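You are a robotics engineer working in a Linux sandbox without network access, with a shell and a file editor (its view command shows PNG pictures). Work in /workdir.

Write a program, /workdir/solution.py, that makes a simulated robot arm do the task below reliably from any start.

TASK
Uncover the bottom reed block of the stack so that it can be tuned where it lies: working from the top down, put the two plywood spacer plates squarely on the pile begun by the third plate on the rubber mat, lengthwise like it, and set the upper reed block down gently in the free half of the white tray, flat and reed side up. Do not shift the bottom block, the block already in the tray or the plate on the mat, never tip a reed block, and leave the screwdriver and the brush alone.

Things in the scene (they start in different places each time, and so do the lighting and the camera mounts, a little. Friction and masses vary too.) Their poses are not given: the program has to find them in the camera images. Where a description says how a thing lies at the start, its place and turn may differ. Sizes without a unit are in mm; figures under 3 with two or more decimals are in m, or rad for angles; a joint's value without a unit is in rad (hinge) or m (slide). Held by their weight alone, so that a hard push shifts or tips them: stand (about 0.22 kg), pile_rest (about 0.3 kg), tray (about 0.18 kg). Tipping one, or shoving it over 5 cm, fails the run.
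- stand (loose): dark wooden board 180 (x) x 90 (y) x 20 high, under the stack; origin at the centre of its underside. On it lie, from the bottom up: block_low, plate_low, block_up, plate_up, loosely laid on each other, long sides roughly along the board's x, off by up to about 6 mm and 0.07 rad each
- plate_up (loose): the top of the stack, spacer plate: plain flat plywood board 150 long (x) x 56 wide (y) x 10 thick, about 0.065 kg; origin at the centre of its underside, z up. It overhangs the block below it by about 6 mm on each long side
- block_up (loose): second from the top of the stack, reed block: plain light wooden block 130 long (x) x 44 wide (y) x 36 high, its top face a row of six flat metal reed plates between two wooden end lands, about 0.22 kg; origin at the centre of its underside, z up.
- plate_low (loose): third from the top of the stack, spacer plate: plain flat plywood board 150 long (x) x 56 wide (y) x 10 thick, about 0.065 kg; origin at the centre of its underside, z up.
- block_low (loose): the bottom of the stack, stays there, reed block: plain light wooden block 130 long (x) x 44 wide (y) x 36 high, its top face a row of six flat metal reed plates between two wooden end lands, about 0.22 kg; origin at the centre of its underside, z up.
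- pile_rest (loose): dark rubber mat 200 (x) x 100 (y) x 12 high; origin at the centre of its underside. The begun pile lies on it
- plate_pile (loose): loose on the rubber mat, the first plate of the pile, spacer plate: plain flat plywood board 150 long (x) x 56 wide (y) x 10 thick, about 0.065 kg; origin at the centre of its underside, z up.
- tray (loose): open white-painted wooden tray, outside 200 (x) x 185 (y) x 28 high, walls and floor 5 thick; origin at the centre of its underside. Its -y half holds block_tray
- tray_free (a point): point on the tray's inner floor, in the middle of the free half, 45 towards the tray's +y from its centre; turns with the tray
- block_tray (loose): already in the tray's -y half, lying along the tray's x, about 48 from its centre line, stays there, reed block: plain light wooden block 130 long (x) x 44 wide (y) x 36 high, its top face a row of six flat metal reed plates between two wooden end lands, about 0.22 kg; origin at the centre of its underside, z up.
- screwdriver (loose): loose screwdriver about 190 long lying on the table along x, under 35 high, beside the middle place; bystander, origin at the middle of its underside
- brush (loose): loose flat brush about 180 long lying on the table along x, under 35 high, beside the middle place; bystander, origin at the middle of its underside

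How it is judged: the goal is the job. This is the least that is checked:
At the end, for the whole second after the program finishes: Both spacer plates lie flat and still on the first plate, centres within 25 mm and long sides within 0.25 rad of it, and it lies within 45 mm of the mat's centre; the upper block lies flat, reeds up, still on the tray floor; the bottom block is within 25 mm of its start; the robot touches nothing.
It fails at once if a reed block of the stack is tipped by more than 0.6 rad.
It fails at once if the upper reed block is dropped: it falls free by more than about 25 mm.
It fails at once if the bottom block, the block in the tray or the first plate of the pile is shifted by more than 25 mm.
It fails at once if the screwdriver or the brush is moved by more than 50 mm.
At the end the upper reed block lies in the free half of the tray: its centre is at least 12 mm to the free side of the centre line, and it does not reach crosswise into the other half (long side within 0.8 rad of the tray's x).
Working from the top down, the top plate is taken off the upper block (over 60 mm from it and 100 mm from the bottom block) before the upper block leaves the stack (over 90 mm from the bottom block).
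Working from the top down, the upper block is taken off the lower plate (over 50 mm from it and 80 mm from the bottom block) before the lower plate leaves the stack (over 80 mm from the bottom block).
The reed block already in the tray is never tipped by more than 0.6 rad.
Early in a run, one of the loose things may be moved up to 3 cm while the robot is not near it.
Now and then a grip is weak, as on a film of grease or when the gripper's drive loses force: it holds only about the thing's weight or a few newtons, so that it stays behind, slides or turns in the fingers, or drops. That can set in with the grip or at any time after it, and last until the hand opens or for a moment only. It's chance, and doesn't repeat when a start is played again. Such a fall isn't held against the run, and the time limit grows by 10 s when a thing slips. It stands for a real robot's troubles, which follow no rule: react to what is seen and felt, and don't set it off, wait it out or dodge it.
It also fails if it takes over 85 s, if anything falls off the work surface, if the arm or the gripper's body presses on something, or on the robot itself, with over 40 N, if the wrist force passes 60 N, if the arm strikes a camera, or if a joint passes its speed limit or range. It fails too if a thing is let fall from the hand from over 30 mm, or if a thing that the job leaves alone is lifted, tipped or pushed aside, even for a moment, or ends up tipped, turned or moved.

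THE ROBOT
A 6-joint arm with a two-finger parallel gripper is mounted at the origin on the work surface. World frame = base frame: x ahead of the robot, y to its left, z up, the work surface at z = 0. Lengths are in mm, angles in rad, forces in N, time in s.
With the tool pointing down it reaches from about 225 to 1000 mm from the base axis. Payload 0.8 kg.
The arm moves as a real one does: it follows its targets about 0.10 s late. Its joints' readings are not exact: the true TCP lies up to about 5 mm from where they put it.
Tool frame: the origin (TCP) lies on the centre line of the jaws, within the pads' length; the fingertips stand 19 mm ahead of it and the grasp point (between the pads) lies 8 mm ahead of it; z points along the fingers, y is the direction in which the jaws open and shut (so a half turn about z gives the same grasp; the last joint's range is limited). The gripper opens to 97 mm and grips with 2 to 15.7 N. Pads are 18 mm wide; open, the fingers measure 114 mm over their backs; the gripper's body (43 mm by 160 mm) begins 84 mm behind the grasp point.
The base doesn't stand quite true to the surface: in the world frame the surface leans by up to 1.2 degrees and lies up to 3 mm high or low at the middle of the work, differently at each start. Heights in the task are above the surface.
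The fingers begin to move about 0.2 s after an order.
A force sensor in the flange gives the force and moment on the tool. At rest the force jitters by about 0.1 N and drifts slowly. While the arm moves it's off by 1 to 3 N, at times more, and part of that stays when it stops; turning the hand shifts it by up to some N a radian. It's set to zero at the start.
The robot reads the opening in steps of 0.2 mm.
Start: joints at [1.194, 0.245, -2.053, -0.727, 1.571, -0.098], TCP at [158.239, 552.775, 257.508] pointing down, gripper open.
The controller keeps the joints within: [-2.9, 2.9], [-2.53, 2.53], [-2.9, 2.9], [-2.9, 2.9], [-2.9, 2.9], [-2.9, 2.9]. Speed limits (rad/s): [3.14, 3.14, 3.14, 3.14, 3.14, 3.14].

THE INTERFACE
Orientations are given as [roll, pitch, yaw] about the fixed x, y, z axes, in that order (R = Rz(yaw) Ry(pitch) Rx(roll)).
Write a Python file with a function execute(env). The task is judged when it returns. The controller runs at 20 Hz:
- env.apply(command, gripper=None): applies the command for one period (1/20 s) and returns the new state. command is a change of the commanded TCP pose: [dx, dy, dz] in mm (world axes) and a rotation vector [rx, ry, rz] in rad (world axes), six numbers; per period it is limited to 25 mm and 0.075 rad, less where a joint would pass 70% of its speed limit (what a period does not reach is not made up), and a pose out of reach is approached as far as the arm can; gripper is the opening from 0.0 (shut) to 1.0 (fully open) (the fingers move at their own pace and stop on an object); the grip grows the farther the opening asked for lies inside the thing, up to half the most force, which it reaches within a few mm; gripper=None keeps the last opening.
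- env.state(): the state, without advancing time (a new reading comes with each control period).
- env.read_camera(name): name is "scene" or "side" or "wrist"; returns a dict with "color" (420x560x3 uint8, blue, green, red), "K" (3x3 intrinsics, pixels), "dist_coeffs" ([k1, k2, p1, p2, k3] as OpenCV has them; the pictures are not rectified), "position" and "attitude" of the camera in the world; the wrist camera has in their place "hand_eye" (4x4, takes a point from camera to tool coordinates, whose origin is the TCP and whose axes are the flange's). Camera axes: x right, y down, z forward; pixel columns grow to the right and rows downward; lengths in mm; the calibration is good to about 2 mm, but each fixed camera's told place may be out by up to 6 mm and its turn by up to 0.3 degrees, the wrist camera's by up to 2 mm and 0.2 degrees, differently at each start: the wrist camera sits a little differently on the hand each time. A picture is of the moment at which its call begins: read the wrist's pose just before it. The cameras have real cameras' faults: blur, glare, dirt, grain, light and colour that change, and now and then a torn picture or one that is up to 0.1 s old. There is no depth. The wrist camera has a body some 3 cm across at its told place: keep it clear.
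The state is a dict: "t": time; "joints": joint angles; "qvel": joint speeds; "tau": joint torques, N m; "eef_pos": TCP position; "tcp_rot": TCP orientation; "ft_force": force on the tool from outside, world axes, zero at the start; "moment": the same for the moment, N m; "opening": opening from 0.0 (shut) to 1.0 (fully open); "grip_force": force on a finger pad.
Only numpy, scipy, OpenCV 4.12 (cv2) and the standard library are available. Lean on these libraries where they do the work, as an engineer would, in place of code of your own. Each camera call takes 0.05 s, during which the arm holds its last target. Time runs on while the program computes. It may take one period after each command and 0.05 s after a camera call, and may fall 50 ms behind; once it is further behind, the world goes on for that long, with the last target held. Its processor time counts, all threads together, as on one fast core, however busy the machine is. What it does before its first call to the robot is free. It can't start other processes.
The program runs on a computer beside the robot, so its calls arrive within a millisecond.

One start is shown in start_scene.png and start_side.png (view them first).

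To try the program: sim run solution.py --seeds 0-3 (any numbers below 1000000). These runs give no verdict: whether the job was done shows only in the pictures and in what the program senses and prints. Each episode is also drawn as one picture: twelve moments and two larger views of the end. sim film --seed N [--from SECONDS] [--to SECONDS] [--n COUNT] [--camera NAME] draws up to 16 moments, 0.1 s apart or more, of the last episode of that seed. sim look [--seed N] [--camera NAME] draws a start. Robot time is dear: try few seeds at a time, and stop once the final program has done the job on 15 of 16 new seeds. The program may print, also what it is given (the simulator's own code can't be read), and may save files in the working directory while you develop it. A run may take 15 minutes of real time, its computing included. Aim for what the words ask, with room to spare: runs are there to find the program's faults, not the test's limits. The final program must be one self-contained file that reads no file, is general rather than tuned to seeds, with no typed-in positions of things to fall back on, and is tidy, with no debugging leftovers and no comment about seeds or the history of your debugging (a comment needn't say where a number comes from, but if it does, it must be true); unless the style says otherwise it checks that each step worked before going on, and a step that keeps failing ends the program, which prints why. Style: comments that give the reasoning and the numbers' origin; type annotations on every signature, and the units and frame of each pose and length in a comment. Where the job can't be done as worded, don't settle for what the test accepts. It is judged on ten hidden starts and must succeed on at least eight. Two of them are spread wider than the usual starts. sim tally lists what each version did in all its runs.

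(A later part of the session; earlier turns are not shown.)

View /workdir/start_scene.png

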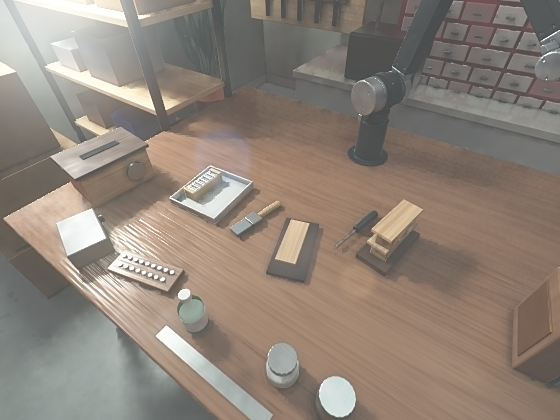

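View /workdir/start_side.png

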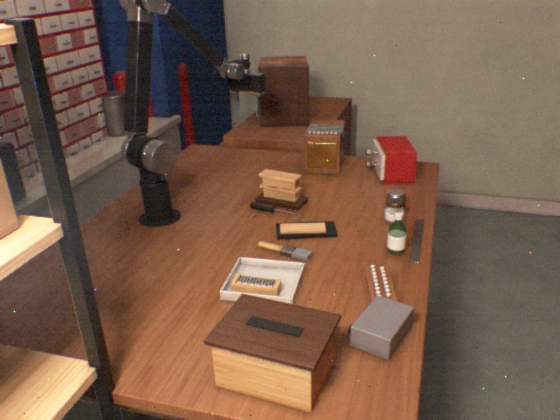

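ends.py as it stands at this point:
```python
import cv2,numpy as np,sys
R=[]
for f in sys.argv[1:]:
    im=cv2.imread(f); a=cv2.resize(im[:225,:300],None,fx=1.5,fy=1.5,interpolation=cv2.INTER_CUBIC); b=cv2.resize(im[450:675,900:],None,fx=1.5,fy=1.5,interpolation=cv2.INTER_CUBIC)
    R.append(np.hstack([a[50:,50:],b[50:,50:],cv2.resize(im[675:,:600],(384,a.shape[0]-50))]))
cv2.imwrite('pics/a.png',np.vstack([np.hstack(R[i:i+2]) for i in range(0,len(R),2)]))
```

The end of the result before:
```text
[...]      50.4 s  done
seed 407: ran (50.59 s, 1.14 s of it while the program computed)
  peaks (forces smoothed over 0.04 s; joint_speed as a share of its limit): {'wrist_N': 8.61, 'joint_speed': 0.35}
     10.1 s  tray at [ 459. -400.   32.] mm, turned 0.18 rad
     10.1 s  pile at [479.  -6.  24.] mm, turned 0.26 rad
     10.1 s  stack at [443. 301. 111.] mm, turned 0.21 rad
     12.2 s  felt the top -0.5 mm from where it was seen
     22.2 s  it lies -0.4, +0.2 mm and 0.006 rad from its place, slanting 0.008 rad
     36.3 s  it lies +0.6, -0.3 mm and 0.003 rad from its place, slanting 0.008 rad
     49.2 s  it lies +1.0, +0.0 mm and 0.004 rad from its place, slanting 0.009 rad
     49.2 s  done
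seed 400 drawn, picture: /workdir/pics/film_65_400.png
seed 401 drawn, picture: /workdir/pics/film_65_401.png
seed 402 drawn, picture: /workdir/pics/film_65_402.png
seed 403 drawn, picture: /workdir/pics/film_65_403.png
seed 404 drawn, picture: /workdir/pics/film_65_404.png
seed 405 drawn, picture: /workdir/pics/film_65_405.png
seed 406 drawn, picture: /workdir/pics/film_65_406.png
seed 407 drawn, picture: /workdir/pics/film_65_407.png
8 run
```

```bash
cd /workdir; python3 ends.py pics/film_65_40*.png; cp pics/a.png pics/b.png; sim run solution.py --seeds 408-415 | grep -v 'in place$\|printed'; python3 ends.py $(ls pics/film_*_40[89].png pics/film_*_41?.png)
```

View /workdir/pics/b.png

View /workdir/pics/a.png

```text
seed 408: ran (54.92 s, 1.12 s of it while the program computed)
  peaks (forces smoothed over 0.04 s; joint_speed as a share of its limit): {'wrist_N': 9.08, 'joint_speed': 0.5}
     11.6 s  tray at [570. 342.  35.] mm, turned 0.02 rad
     11.6 s  pile at [ 476. -376.   18.] mm, turned 0.08 rad
     11.6 s  stack at [563. -20. 114.] mm, turned -0.53 rad
     13.7 s  felt the top +0.0 mm from where it was seen
     23.8 s  it lies -0.6, -0.6 mm and 0.002 rad from its place, slanting 0.004 rad
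     36.7 s  it lies +1.0, +1.7 mm and 0.002 rad from its place, slanting 0.005 rad
     41.7 s  lower plate: the grip has gone weak
     43.6 s  it lies +123.9, +348.6 mm and 0.695 rad from its place, slanting 0.008 rad
     53.6 s  it lies +0.5, +0.0 mm and 0.002 rad from its place, slanting 0.008 rad
     53.6 s  done
seed 409: ran (53.48 s, 1.02 s of it while the program computed)
  peaks (forces smoothed over 0.04 s; joint_speed as a share of its limit): {'wrist_N': 10.36, 'joint_speed': 0.51}
     11.6 s  tray at [469. 291.  29.] mm, turned -0.01 rad
     11.6 s  pile at [497.   6.  23.] mm, turned 0.48 rad
     11.6 s  stack at [ 396. -329.  113.] mm, turned -0.11 rad
     13.6 s  felt the top +0.4 mm from where it was seen
     24.9 s  it lies -0.4, +0.1 mm and 0.010 rad from its place, slanting 0.006 rad
     39.0 s  it lies +0.8, +1.2 mm and 0.006 rad from its place, slanting 0.003 rad
     52.1 s  it lies +1.1, -0.4 mm and 0.008 rad from its place, slanting 0.008 rad
     52.1 s  done
seed 410: ran (50.33 s, 1.08 s of it while the program computed)
  peaks (forces smoothed over 0.04 s; joint_speed as a share of its limit): {'wrist_N': 10.49, 'joint_speed': 0.34}
     10.5 s  tray at [ 418. -364.   28.] mm, turned 0.09 rad
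     10.5 s  pile at [579. 123.  28.] mm, turned -0.13 rad
     10.5 s  stack at [560. 395. 121.] mm, turned -0.03 rad
     12.4 s  felt the top +1.5 mm from where it was seen
     22.2 s  it lies +0.1, +0.6 mm and 0.003 rad from its place, slanting 0.004 rad
     36.1 s  it lies +1.2, -0.1 mm and 0.007 rad from its place, slanting 0.005 rad
     49.0 s  it lies +1.5, +0.2 mm and 0.002 rad from its place, slanting 0.009 rad
     49.0 s  done
seed 411: ran (49.34 s, 1.09 s of it while the program computed)
  peaks (forces smoothed over 0.04 s; joint_speed as a share of its limit): {'wrist_N': 10.25, 'joint_speed': 0.43}
     10.7 s  tray at [543. 269.  29.] mm, turned 0.06 rad
     10.7 s  pile at [ 678. -245.   29.] mm, turned 0.44 rad
     10.7 s  stack at [498.  25. 114.] mm, turned 0.37 rad
     12.8 s  felt the top -0.7 mm from where it was seen
     23.8 s  it lies -1.1, -0.4 mm and 0.007 rad from its place, slanting 0.006 rad
     36.3 s  it lies +0.4, +1.2 mm and 0.002 rad from its place, slanting 0.006 rad
     48.0 s  it lies +0.2, -0.2 mm and 0.010 rad from its place, slanting 0.009 rad
     48.0 s  done
seed 412: ran (49.19 s, 1.09 s of it while the program computed)
  peaks (forces smoothed over 0.04 s; joint_speed as a share of its limit): {'wrist_N': 8.26, 'joint_speed': 0.36}
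     10.7 s  tray at [678. -47.  29.] mm, turned 0.07 rad
     10.7 s  pile at [501. 211.  28.] mm, turned -0.31 rad
     10.7 s  stack at [ 471. -189.  114.] mm, turned -0.53 rad
     13.0 s  felt the top -2.9 mm from where it was seen
     24.3 s  it lies -1.3, +1.4 mm and 0.002 rad from its place, slanting 0.004 rad
     36.0 s  it lies +0.9, +1.2 mm and 0.008 rad from its place, slanting 0.004 rad
     47.8 s  it lies +1.1, +2.4 mm and 0.003 rad from its place, slanting 0.001 rad
     47.8 s  done
seed 413: ran (51.54 s, 1.09 s of it while the program computed)
  peaks (forces smoothed over 0.04 s; joint_speed as a share of its limit): {'wrist_N': 8.63, 'joint_speed': 0.34}
     11.1 s  tray at [506. -49.  32.] mm, turned 0.07 rad
     11.1 s  pile at [542. 282.  29.] mm, turned -0.19 rad
     11.1 s  stack at [ 532. -253.  114.] mm, turned -0.46 rad
     13.1 s  felt the top +1.5 mm from where it was seen
     24.9 s  it lies -1.4, +1.0 mm and 0.005 rad from its place, slanting 0.009 rad
     37.8 s  it lies +0.8, +1.0 mm and 0.005 rad from its place, slanting 0.005 rad
     50.2 s  it lies +0.6, +0.9 mm and 0.001 rad from its place, slanting 0.008 rad
     50.2 s  done
seed 414: ran (47.82 s, 1.07 s of it while the program computed)
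  peaks (forces smoothed over 0.04 s; joint_speed as a share of its limit): {'wrist_N': 11.11, 'joint_speed': 0.33}
     10.4 s  tray at [ 437. -273.   32.] mm, turned -0.18 rad
     10.4 s  pile at [549. 259.  24.] mm, turned 0.08 rad
     10.4 s  stack at [487.  70. 115.] mm, turned 0.32 rad
     12.5 s  felt the top +0.0 mm from where it was seen
     22.5 s  it lies -0.6, +1.8 mm and 0.013 rad from its place, slanting 0.009 rad
     34.9 s  it lies +1.1, +0.6 mm and 0.005 rad from its place, slanting 0.001 rad
     46.5 s  it lies +1.3, +0.4 mm and 0.003 rad from its place, slanting 0.008 rad
     46.5 s  done
seed 415: ran (48.09 s, 1.04 s of it while the program computed)
  peaks (forces smoothed over 0.04 s; joint_speed as a share of its limit): {'wrist_N': 8.59, 'joint_speed': 0.38}
     10.7 s  tray at [592. 313.  33.] mm, turned 0.00 rad
     10.7 s  pile at [ 580. -207.   24.] mm, turned 0.36 rad
     10.7 s  stack at [635.   1. 116.] mm, turned 0.04 rad
     12.7 s  felt the top +2.2 mm from where it was seen
     22.9 s  it lies -0.8, +3.2 mm and 0.000 rad from its place, slanting 0.000 rad
     35.3 s  it lies +1.0, +1.2 mm and 0.007 rad from its place, slanting 0.007 rad
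     46.7 s  it lies +0.3, +1.3 mm and 0.000 rad from its place, slanting 0.007 rad
     46.7 s  done
seed 408 drawn, picture: /workdir/pics/film_73_408.png
seed 409 drawn, picture: /workdir/pics/film_73_409.png
seed 410 drawn, picture: /workdir/pics/film_73_410.png
seed 411 drawn, picture: /workdir/pics/film_73_411.png
seed 412 drawn, picture: /workdir/pics/film_73_412.png
seed 413 drawn, picture: /workdir/pics/film_73_413.png
seed 414 drawn, picture: /workdir/pics/film_73_414.png
seed 415 drawn, picture: /workdir/pics/film_73_415.png
8 run
```

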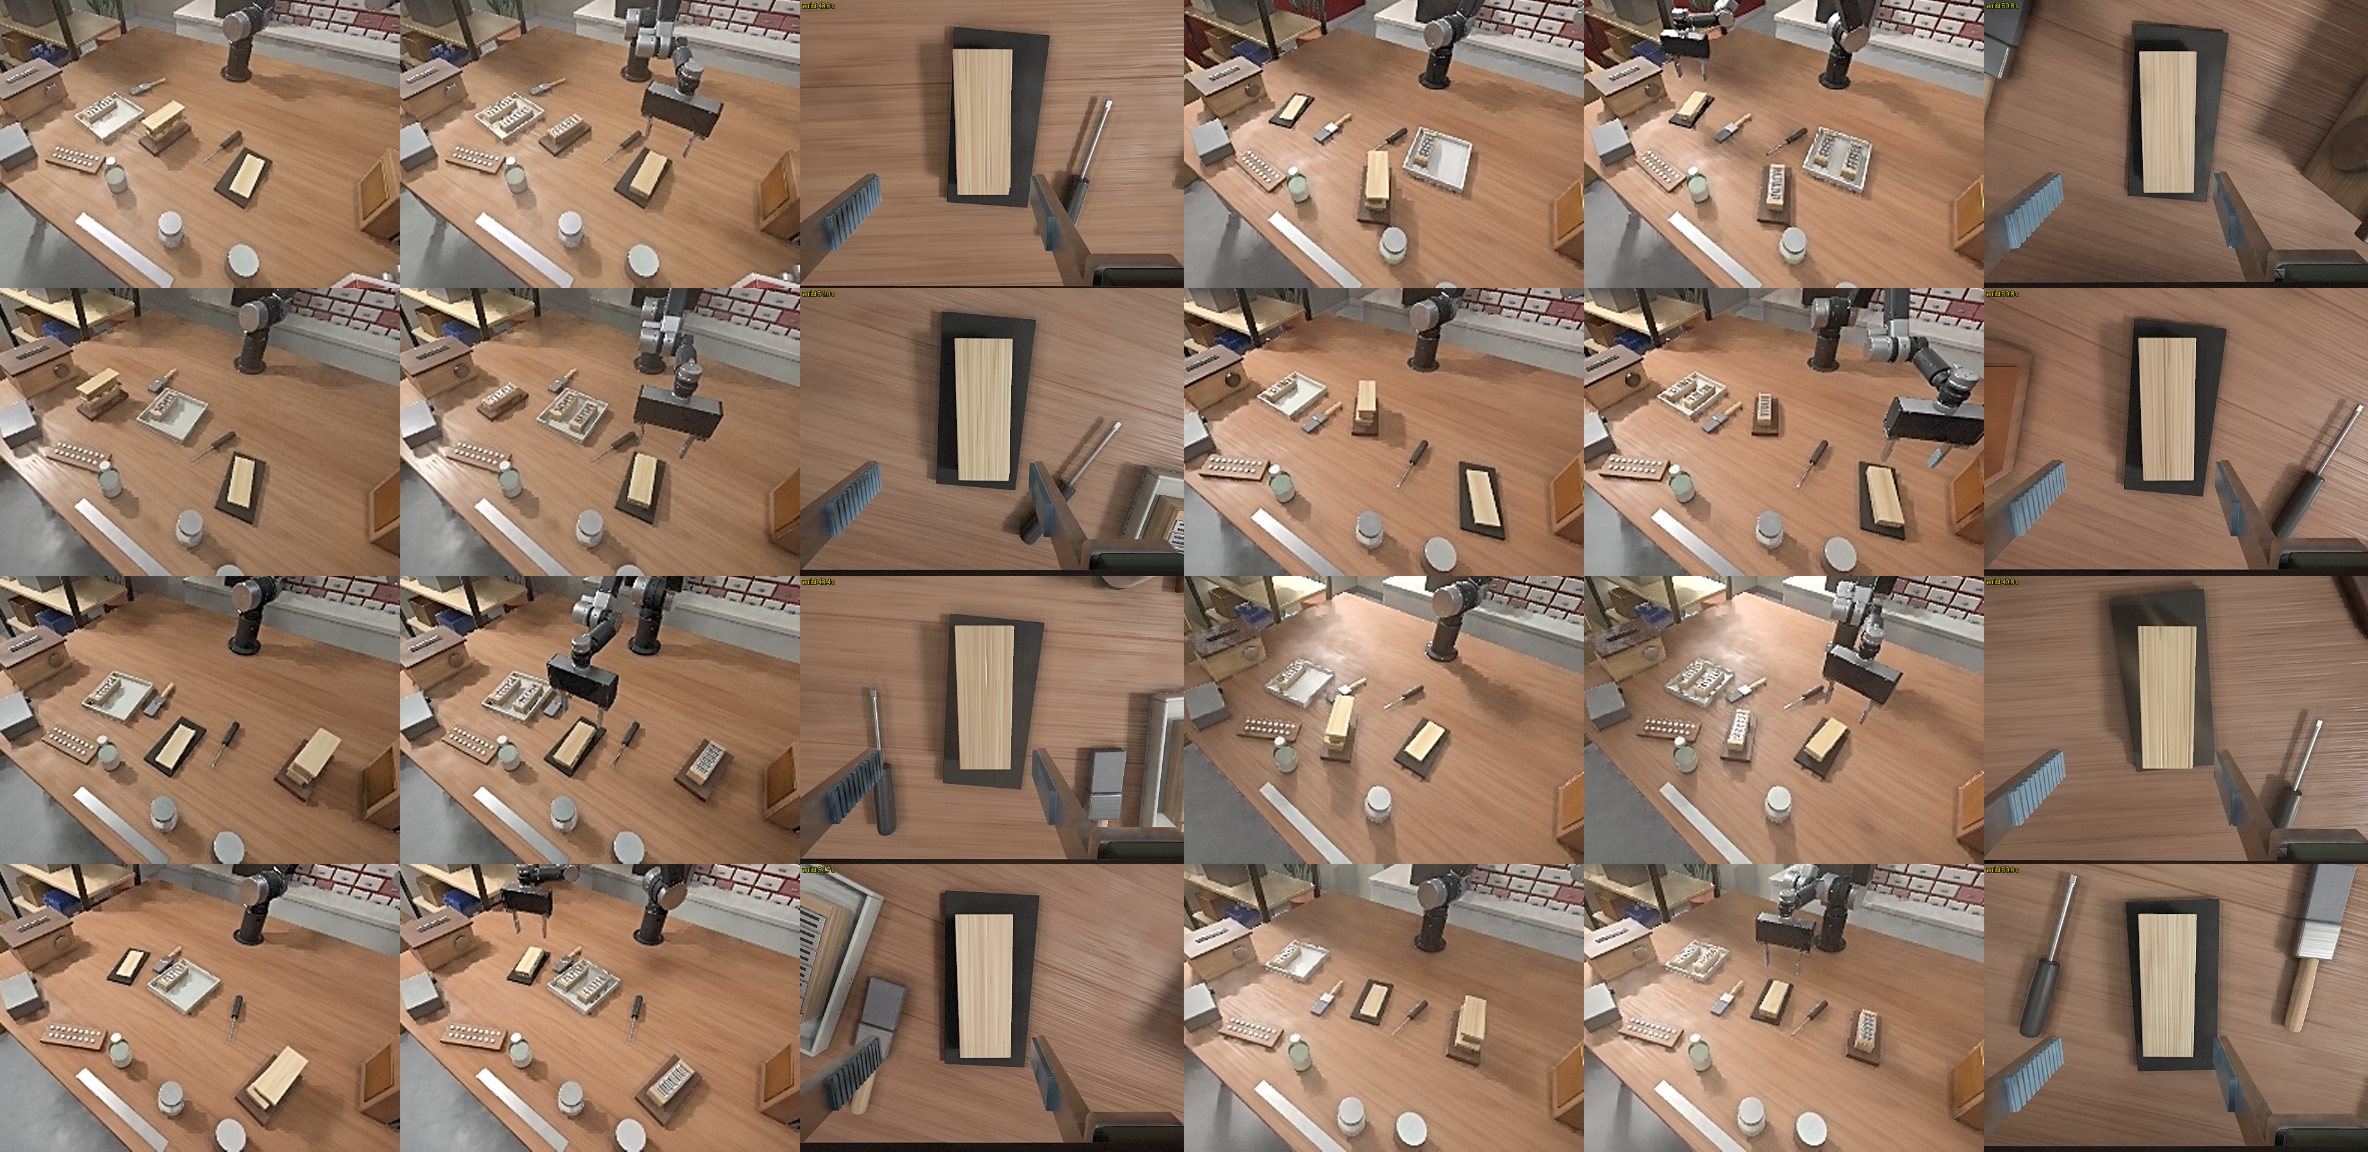

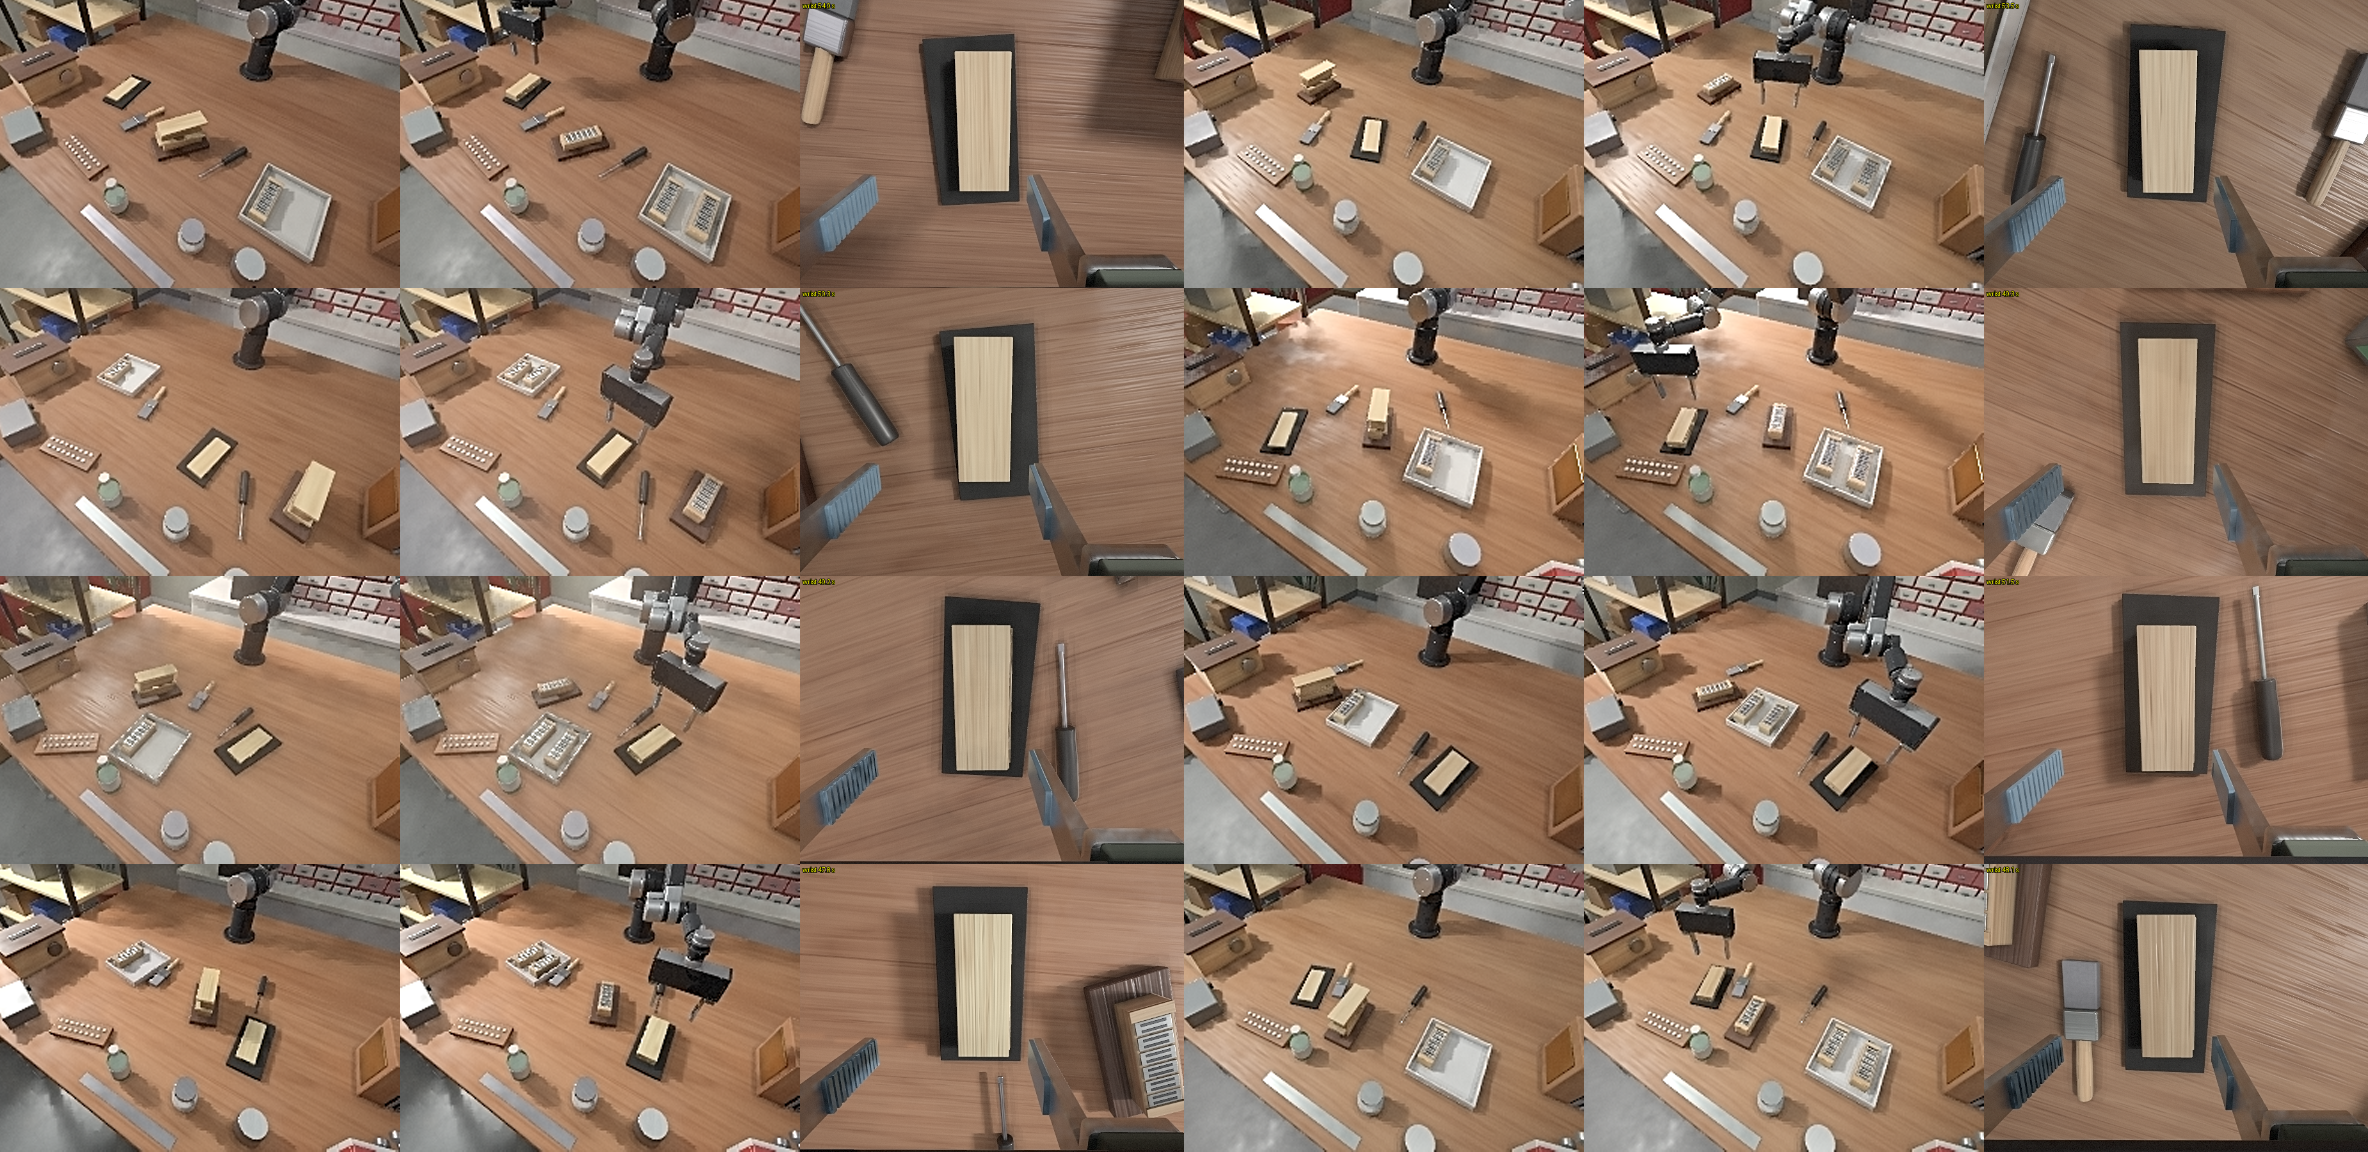

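```bash
cd /workdir; sim tally solution.py | tail -30; md5sum solution.py; awk 'length>100' solution.py; grep -n -i 'seed\|debug\|open(' solution.py; python3 - <<'E'
import ast
t=ast.parse(open('solution.py').read())
print([n.name for n in ast.walk(t) if isinstance(n,ast.FunctionDef) and (n.returns is None or any(a.annotation is None and a.arg!='self' for a in n.args.args))])
E
grep -c Callable solution.py; sed -n 1,85p solution.py
```

```text
versions 1-2: 7 runs
version 3, dev.py: 7 runs, on seeds 0-5; peak wrist force 13 N, highest fall 0 mm, largest shift of a thing to be left alone 0 mm
version 4, inj1.py: 2 runs, on seeds 10-11; peak wrist force 34 N, highest fall 76 mm, largest shift of a thing to be left alone 25 mm
version 5, inj2.py: 3 runs, on seeds 12-13; peak wrist force 24 N, highest fall 68 mm, largest shift of a thing to be left alone 51 mm
version 6, inj1.py: 1 runs, on seeds 10; peak wrist force 16 N, highest fall 87 mm, largest shift of a thing to be left alone 30 mm
version 7, inj3.py: 3 runs, on seeds 14-16; peak wrist force 15 N, highest fall 96 mm, largest shift of a thing to be left alone 13 mm
version 8, solution.py: 8 runs, on seeds 100-107; peak wrist force 14 N, highest fall 0 mm, largest shift of a thing to be left alone 0 mm
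version 9, solution.py: 8 runs, on seeds 200-207; peak wrist force 29 N, highest fall 0 mm, largest shift of a thing to be left alone 0 mm
version 10, dev.py: 2 runs, on seeds 203; peak wrist force 29 N, highest fall 0 mm, largest shift of a thing to be left alone 0 mm
version 11, solution.py: 8 runs, on seeds 300-307; peak wrist force 16 N, highest fall 8 mm, largest shift of a thing to be left alone 143 mm
version 12, sv.py: 4 runs, on seeds 105,301,304,306; peak wrist force 1 N, highest fall 0 mm, largest shift of a thing to be left alone 0 mm
version 13, sv.py: 4 runs, on seeds 105,301,304,306; peak wrist force 1 N, highest fall 0 mm, largest shift of a thing to be left alone 0 mm
version 14, solution.py as it stands: 16 runs, on seeds 400-415; peak wrist force 13 N, highest fall 0 mm, largest shift of a thing to be left alone 0 mm
71df0f735e5c892d4622d1e747c6876c  solution.py
[]
1
"""Unstack two spacer plates and a reed block, leaving the bottom block uncovered.

The wrist camera surveys the table from above and then measures each thing again from
close by, just before it is needed.  That cancels most of the arm's own error and
catches things that were moved meanwhile.  Heights that matter are felt, not seen.
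Each transfer is a loop of look, grip, check, carry, set down, look again.

Conventions: lengths in mm, angles in rad, forces in N, times in s.  A pose is a 4x4
matrix, in the world (base) frame unless said otherwise.  A thing's pose is that of the
centre of its top face, x along its length and z up.  Tool poses are those of the TCP.
"""
from __future__ import annotations

from dataclasses import dataclass
from itertools import product
from typing import Any, Callable, Sequence

import cv2
import numpy as np
from scipy.ndimage import map_coordinates, uniform_filter1d
from scipy.optimize import least_squares
from scipy.spatial.transform import Rotation

Array = np.ndarray

# ---- The robot, from its data sheet -------------------------------------------------
PERIOD = 0.05          # s, one control step
FULL_OPENING = 97.0    # mm between the pads
TIP = 19.0             # mm from the TCP to the fingertips, along tool z
FULL_GRIP = 7.85       # N on a pad when told to shut: half the most force

# ---- Heights above the table, mm, summed from the task's sizes -----------------------
STACK_TOP = 112.0      # stand 20 + two blocks of 36 + two plates of 10
PILE_TOP = 22.0        # mat 12 + first plate 10
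TRAY_RIM = 28.0
TRAY_FLOOR = 5.0
LOW_THINGS = 42.0      # the full pile; tray, tray block and tools are lower

# Fingertip height (mm) for looking and for travelling empty.  It clears the stack, and it
# puts the wide part of the gripper, 80 mm up, above the things that stand around the
# work: in the pictures the tallest is some 180 mm high and can be right beside the mat.
HIGH = 150.0


@dataclass(frozen=True)
class Face:
    """A rectangle that is brighter than its surroundings in one mix of log colours."""
    length: float                       # mm
    width: float                        # mm
    mix: tuple[float, float, float]     # weights of log blue, log green, log red


# Logarithms make an edge's contrast independent of how strong the light is.
PLATE_FACE = Face(150.0, 56.0, (-1.0, 2.0, 0.0))   # light yellow, also against white
RIM_FACE = Face(200.0, 185.0, (2.0, 0.0, -1.0))    # white against the red-brown table
# A block's outline is wood on wood, but its field of grey reed plates stands out.
# The field's size was measured in rectified wrist pictures.
REED_FACE = Face(104.0, 36.0, (1.0, 0.0, -1.0))


@dataclass(frozen=True)
class Kind:
    """What the hand needs to know about a plate or a block."""
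    face: Face
    length: float    # mm
    width: float     # mm, between the pads
    height: float    # mm
    depth: float     # mm that the fingertips reach below the top face


# The tips stay 2 mm above a plate's underside, so they can't catch what lies beneath.
PLATE = Kind(PLATE_FACE, 150.0, 56.0, 10.0, 8.0)
# A deep grip leaves a sliding block some way to go; the tips still clear the floor.
BLOCK = Kind(REED_FACE, 130.0, 44.0, 36.0, 26.0)


class StepFailed(Exception):
    """A step did not work, but trying again may help."""


class GiveUp(Exception):
    """The job can't be carried on."""


# ---- Poses ---------------------------------------------------------------------------
```

```bash
cd /workdir; sed -i 's/from typing import Any, Callable, Sequence/from typing import Any, Sequence/' solution.py; python3 -c "import solution; print('ok')"; mkdir -p dev; mv probe.py dbg.py dev.py sv.py inj?.py t?.py ev.py lg.py show.py ends.py data dev/; ls
```

```text
ok
dev
pics
solution.py
start_scene.png
start_side.png
```

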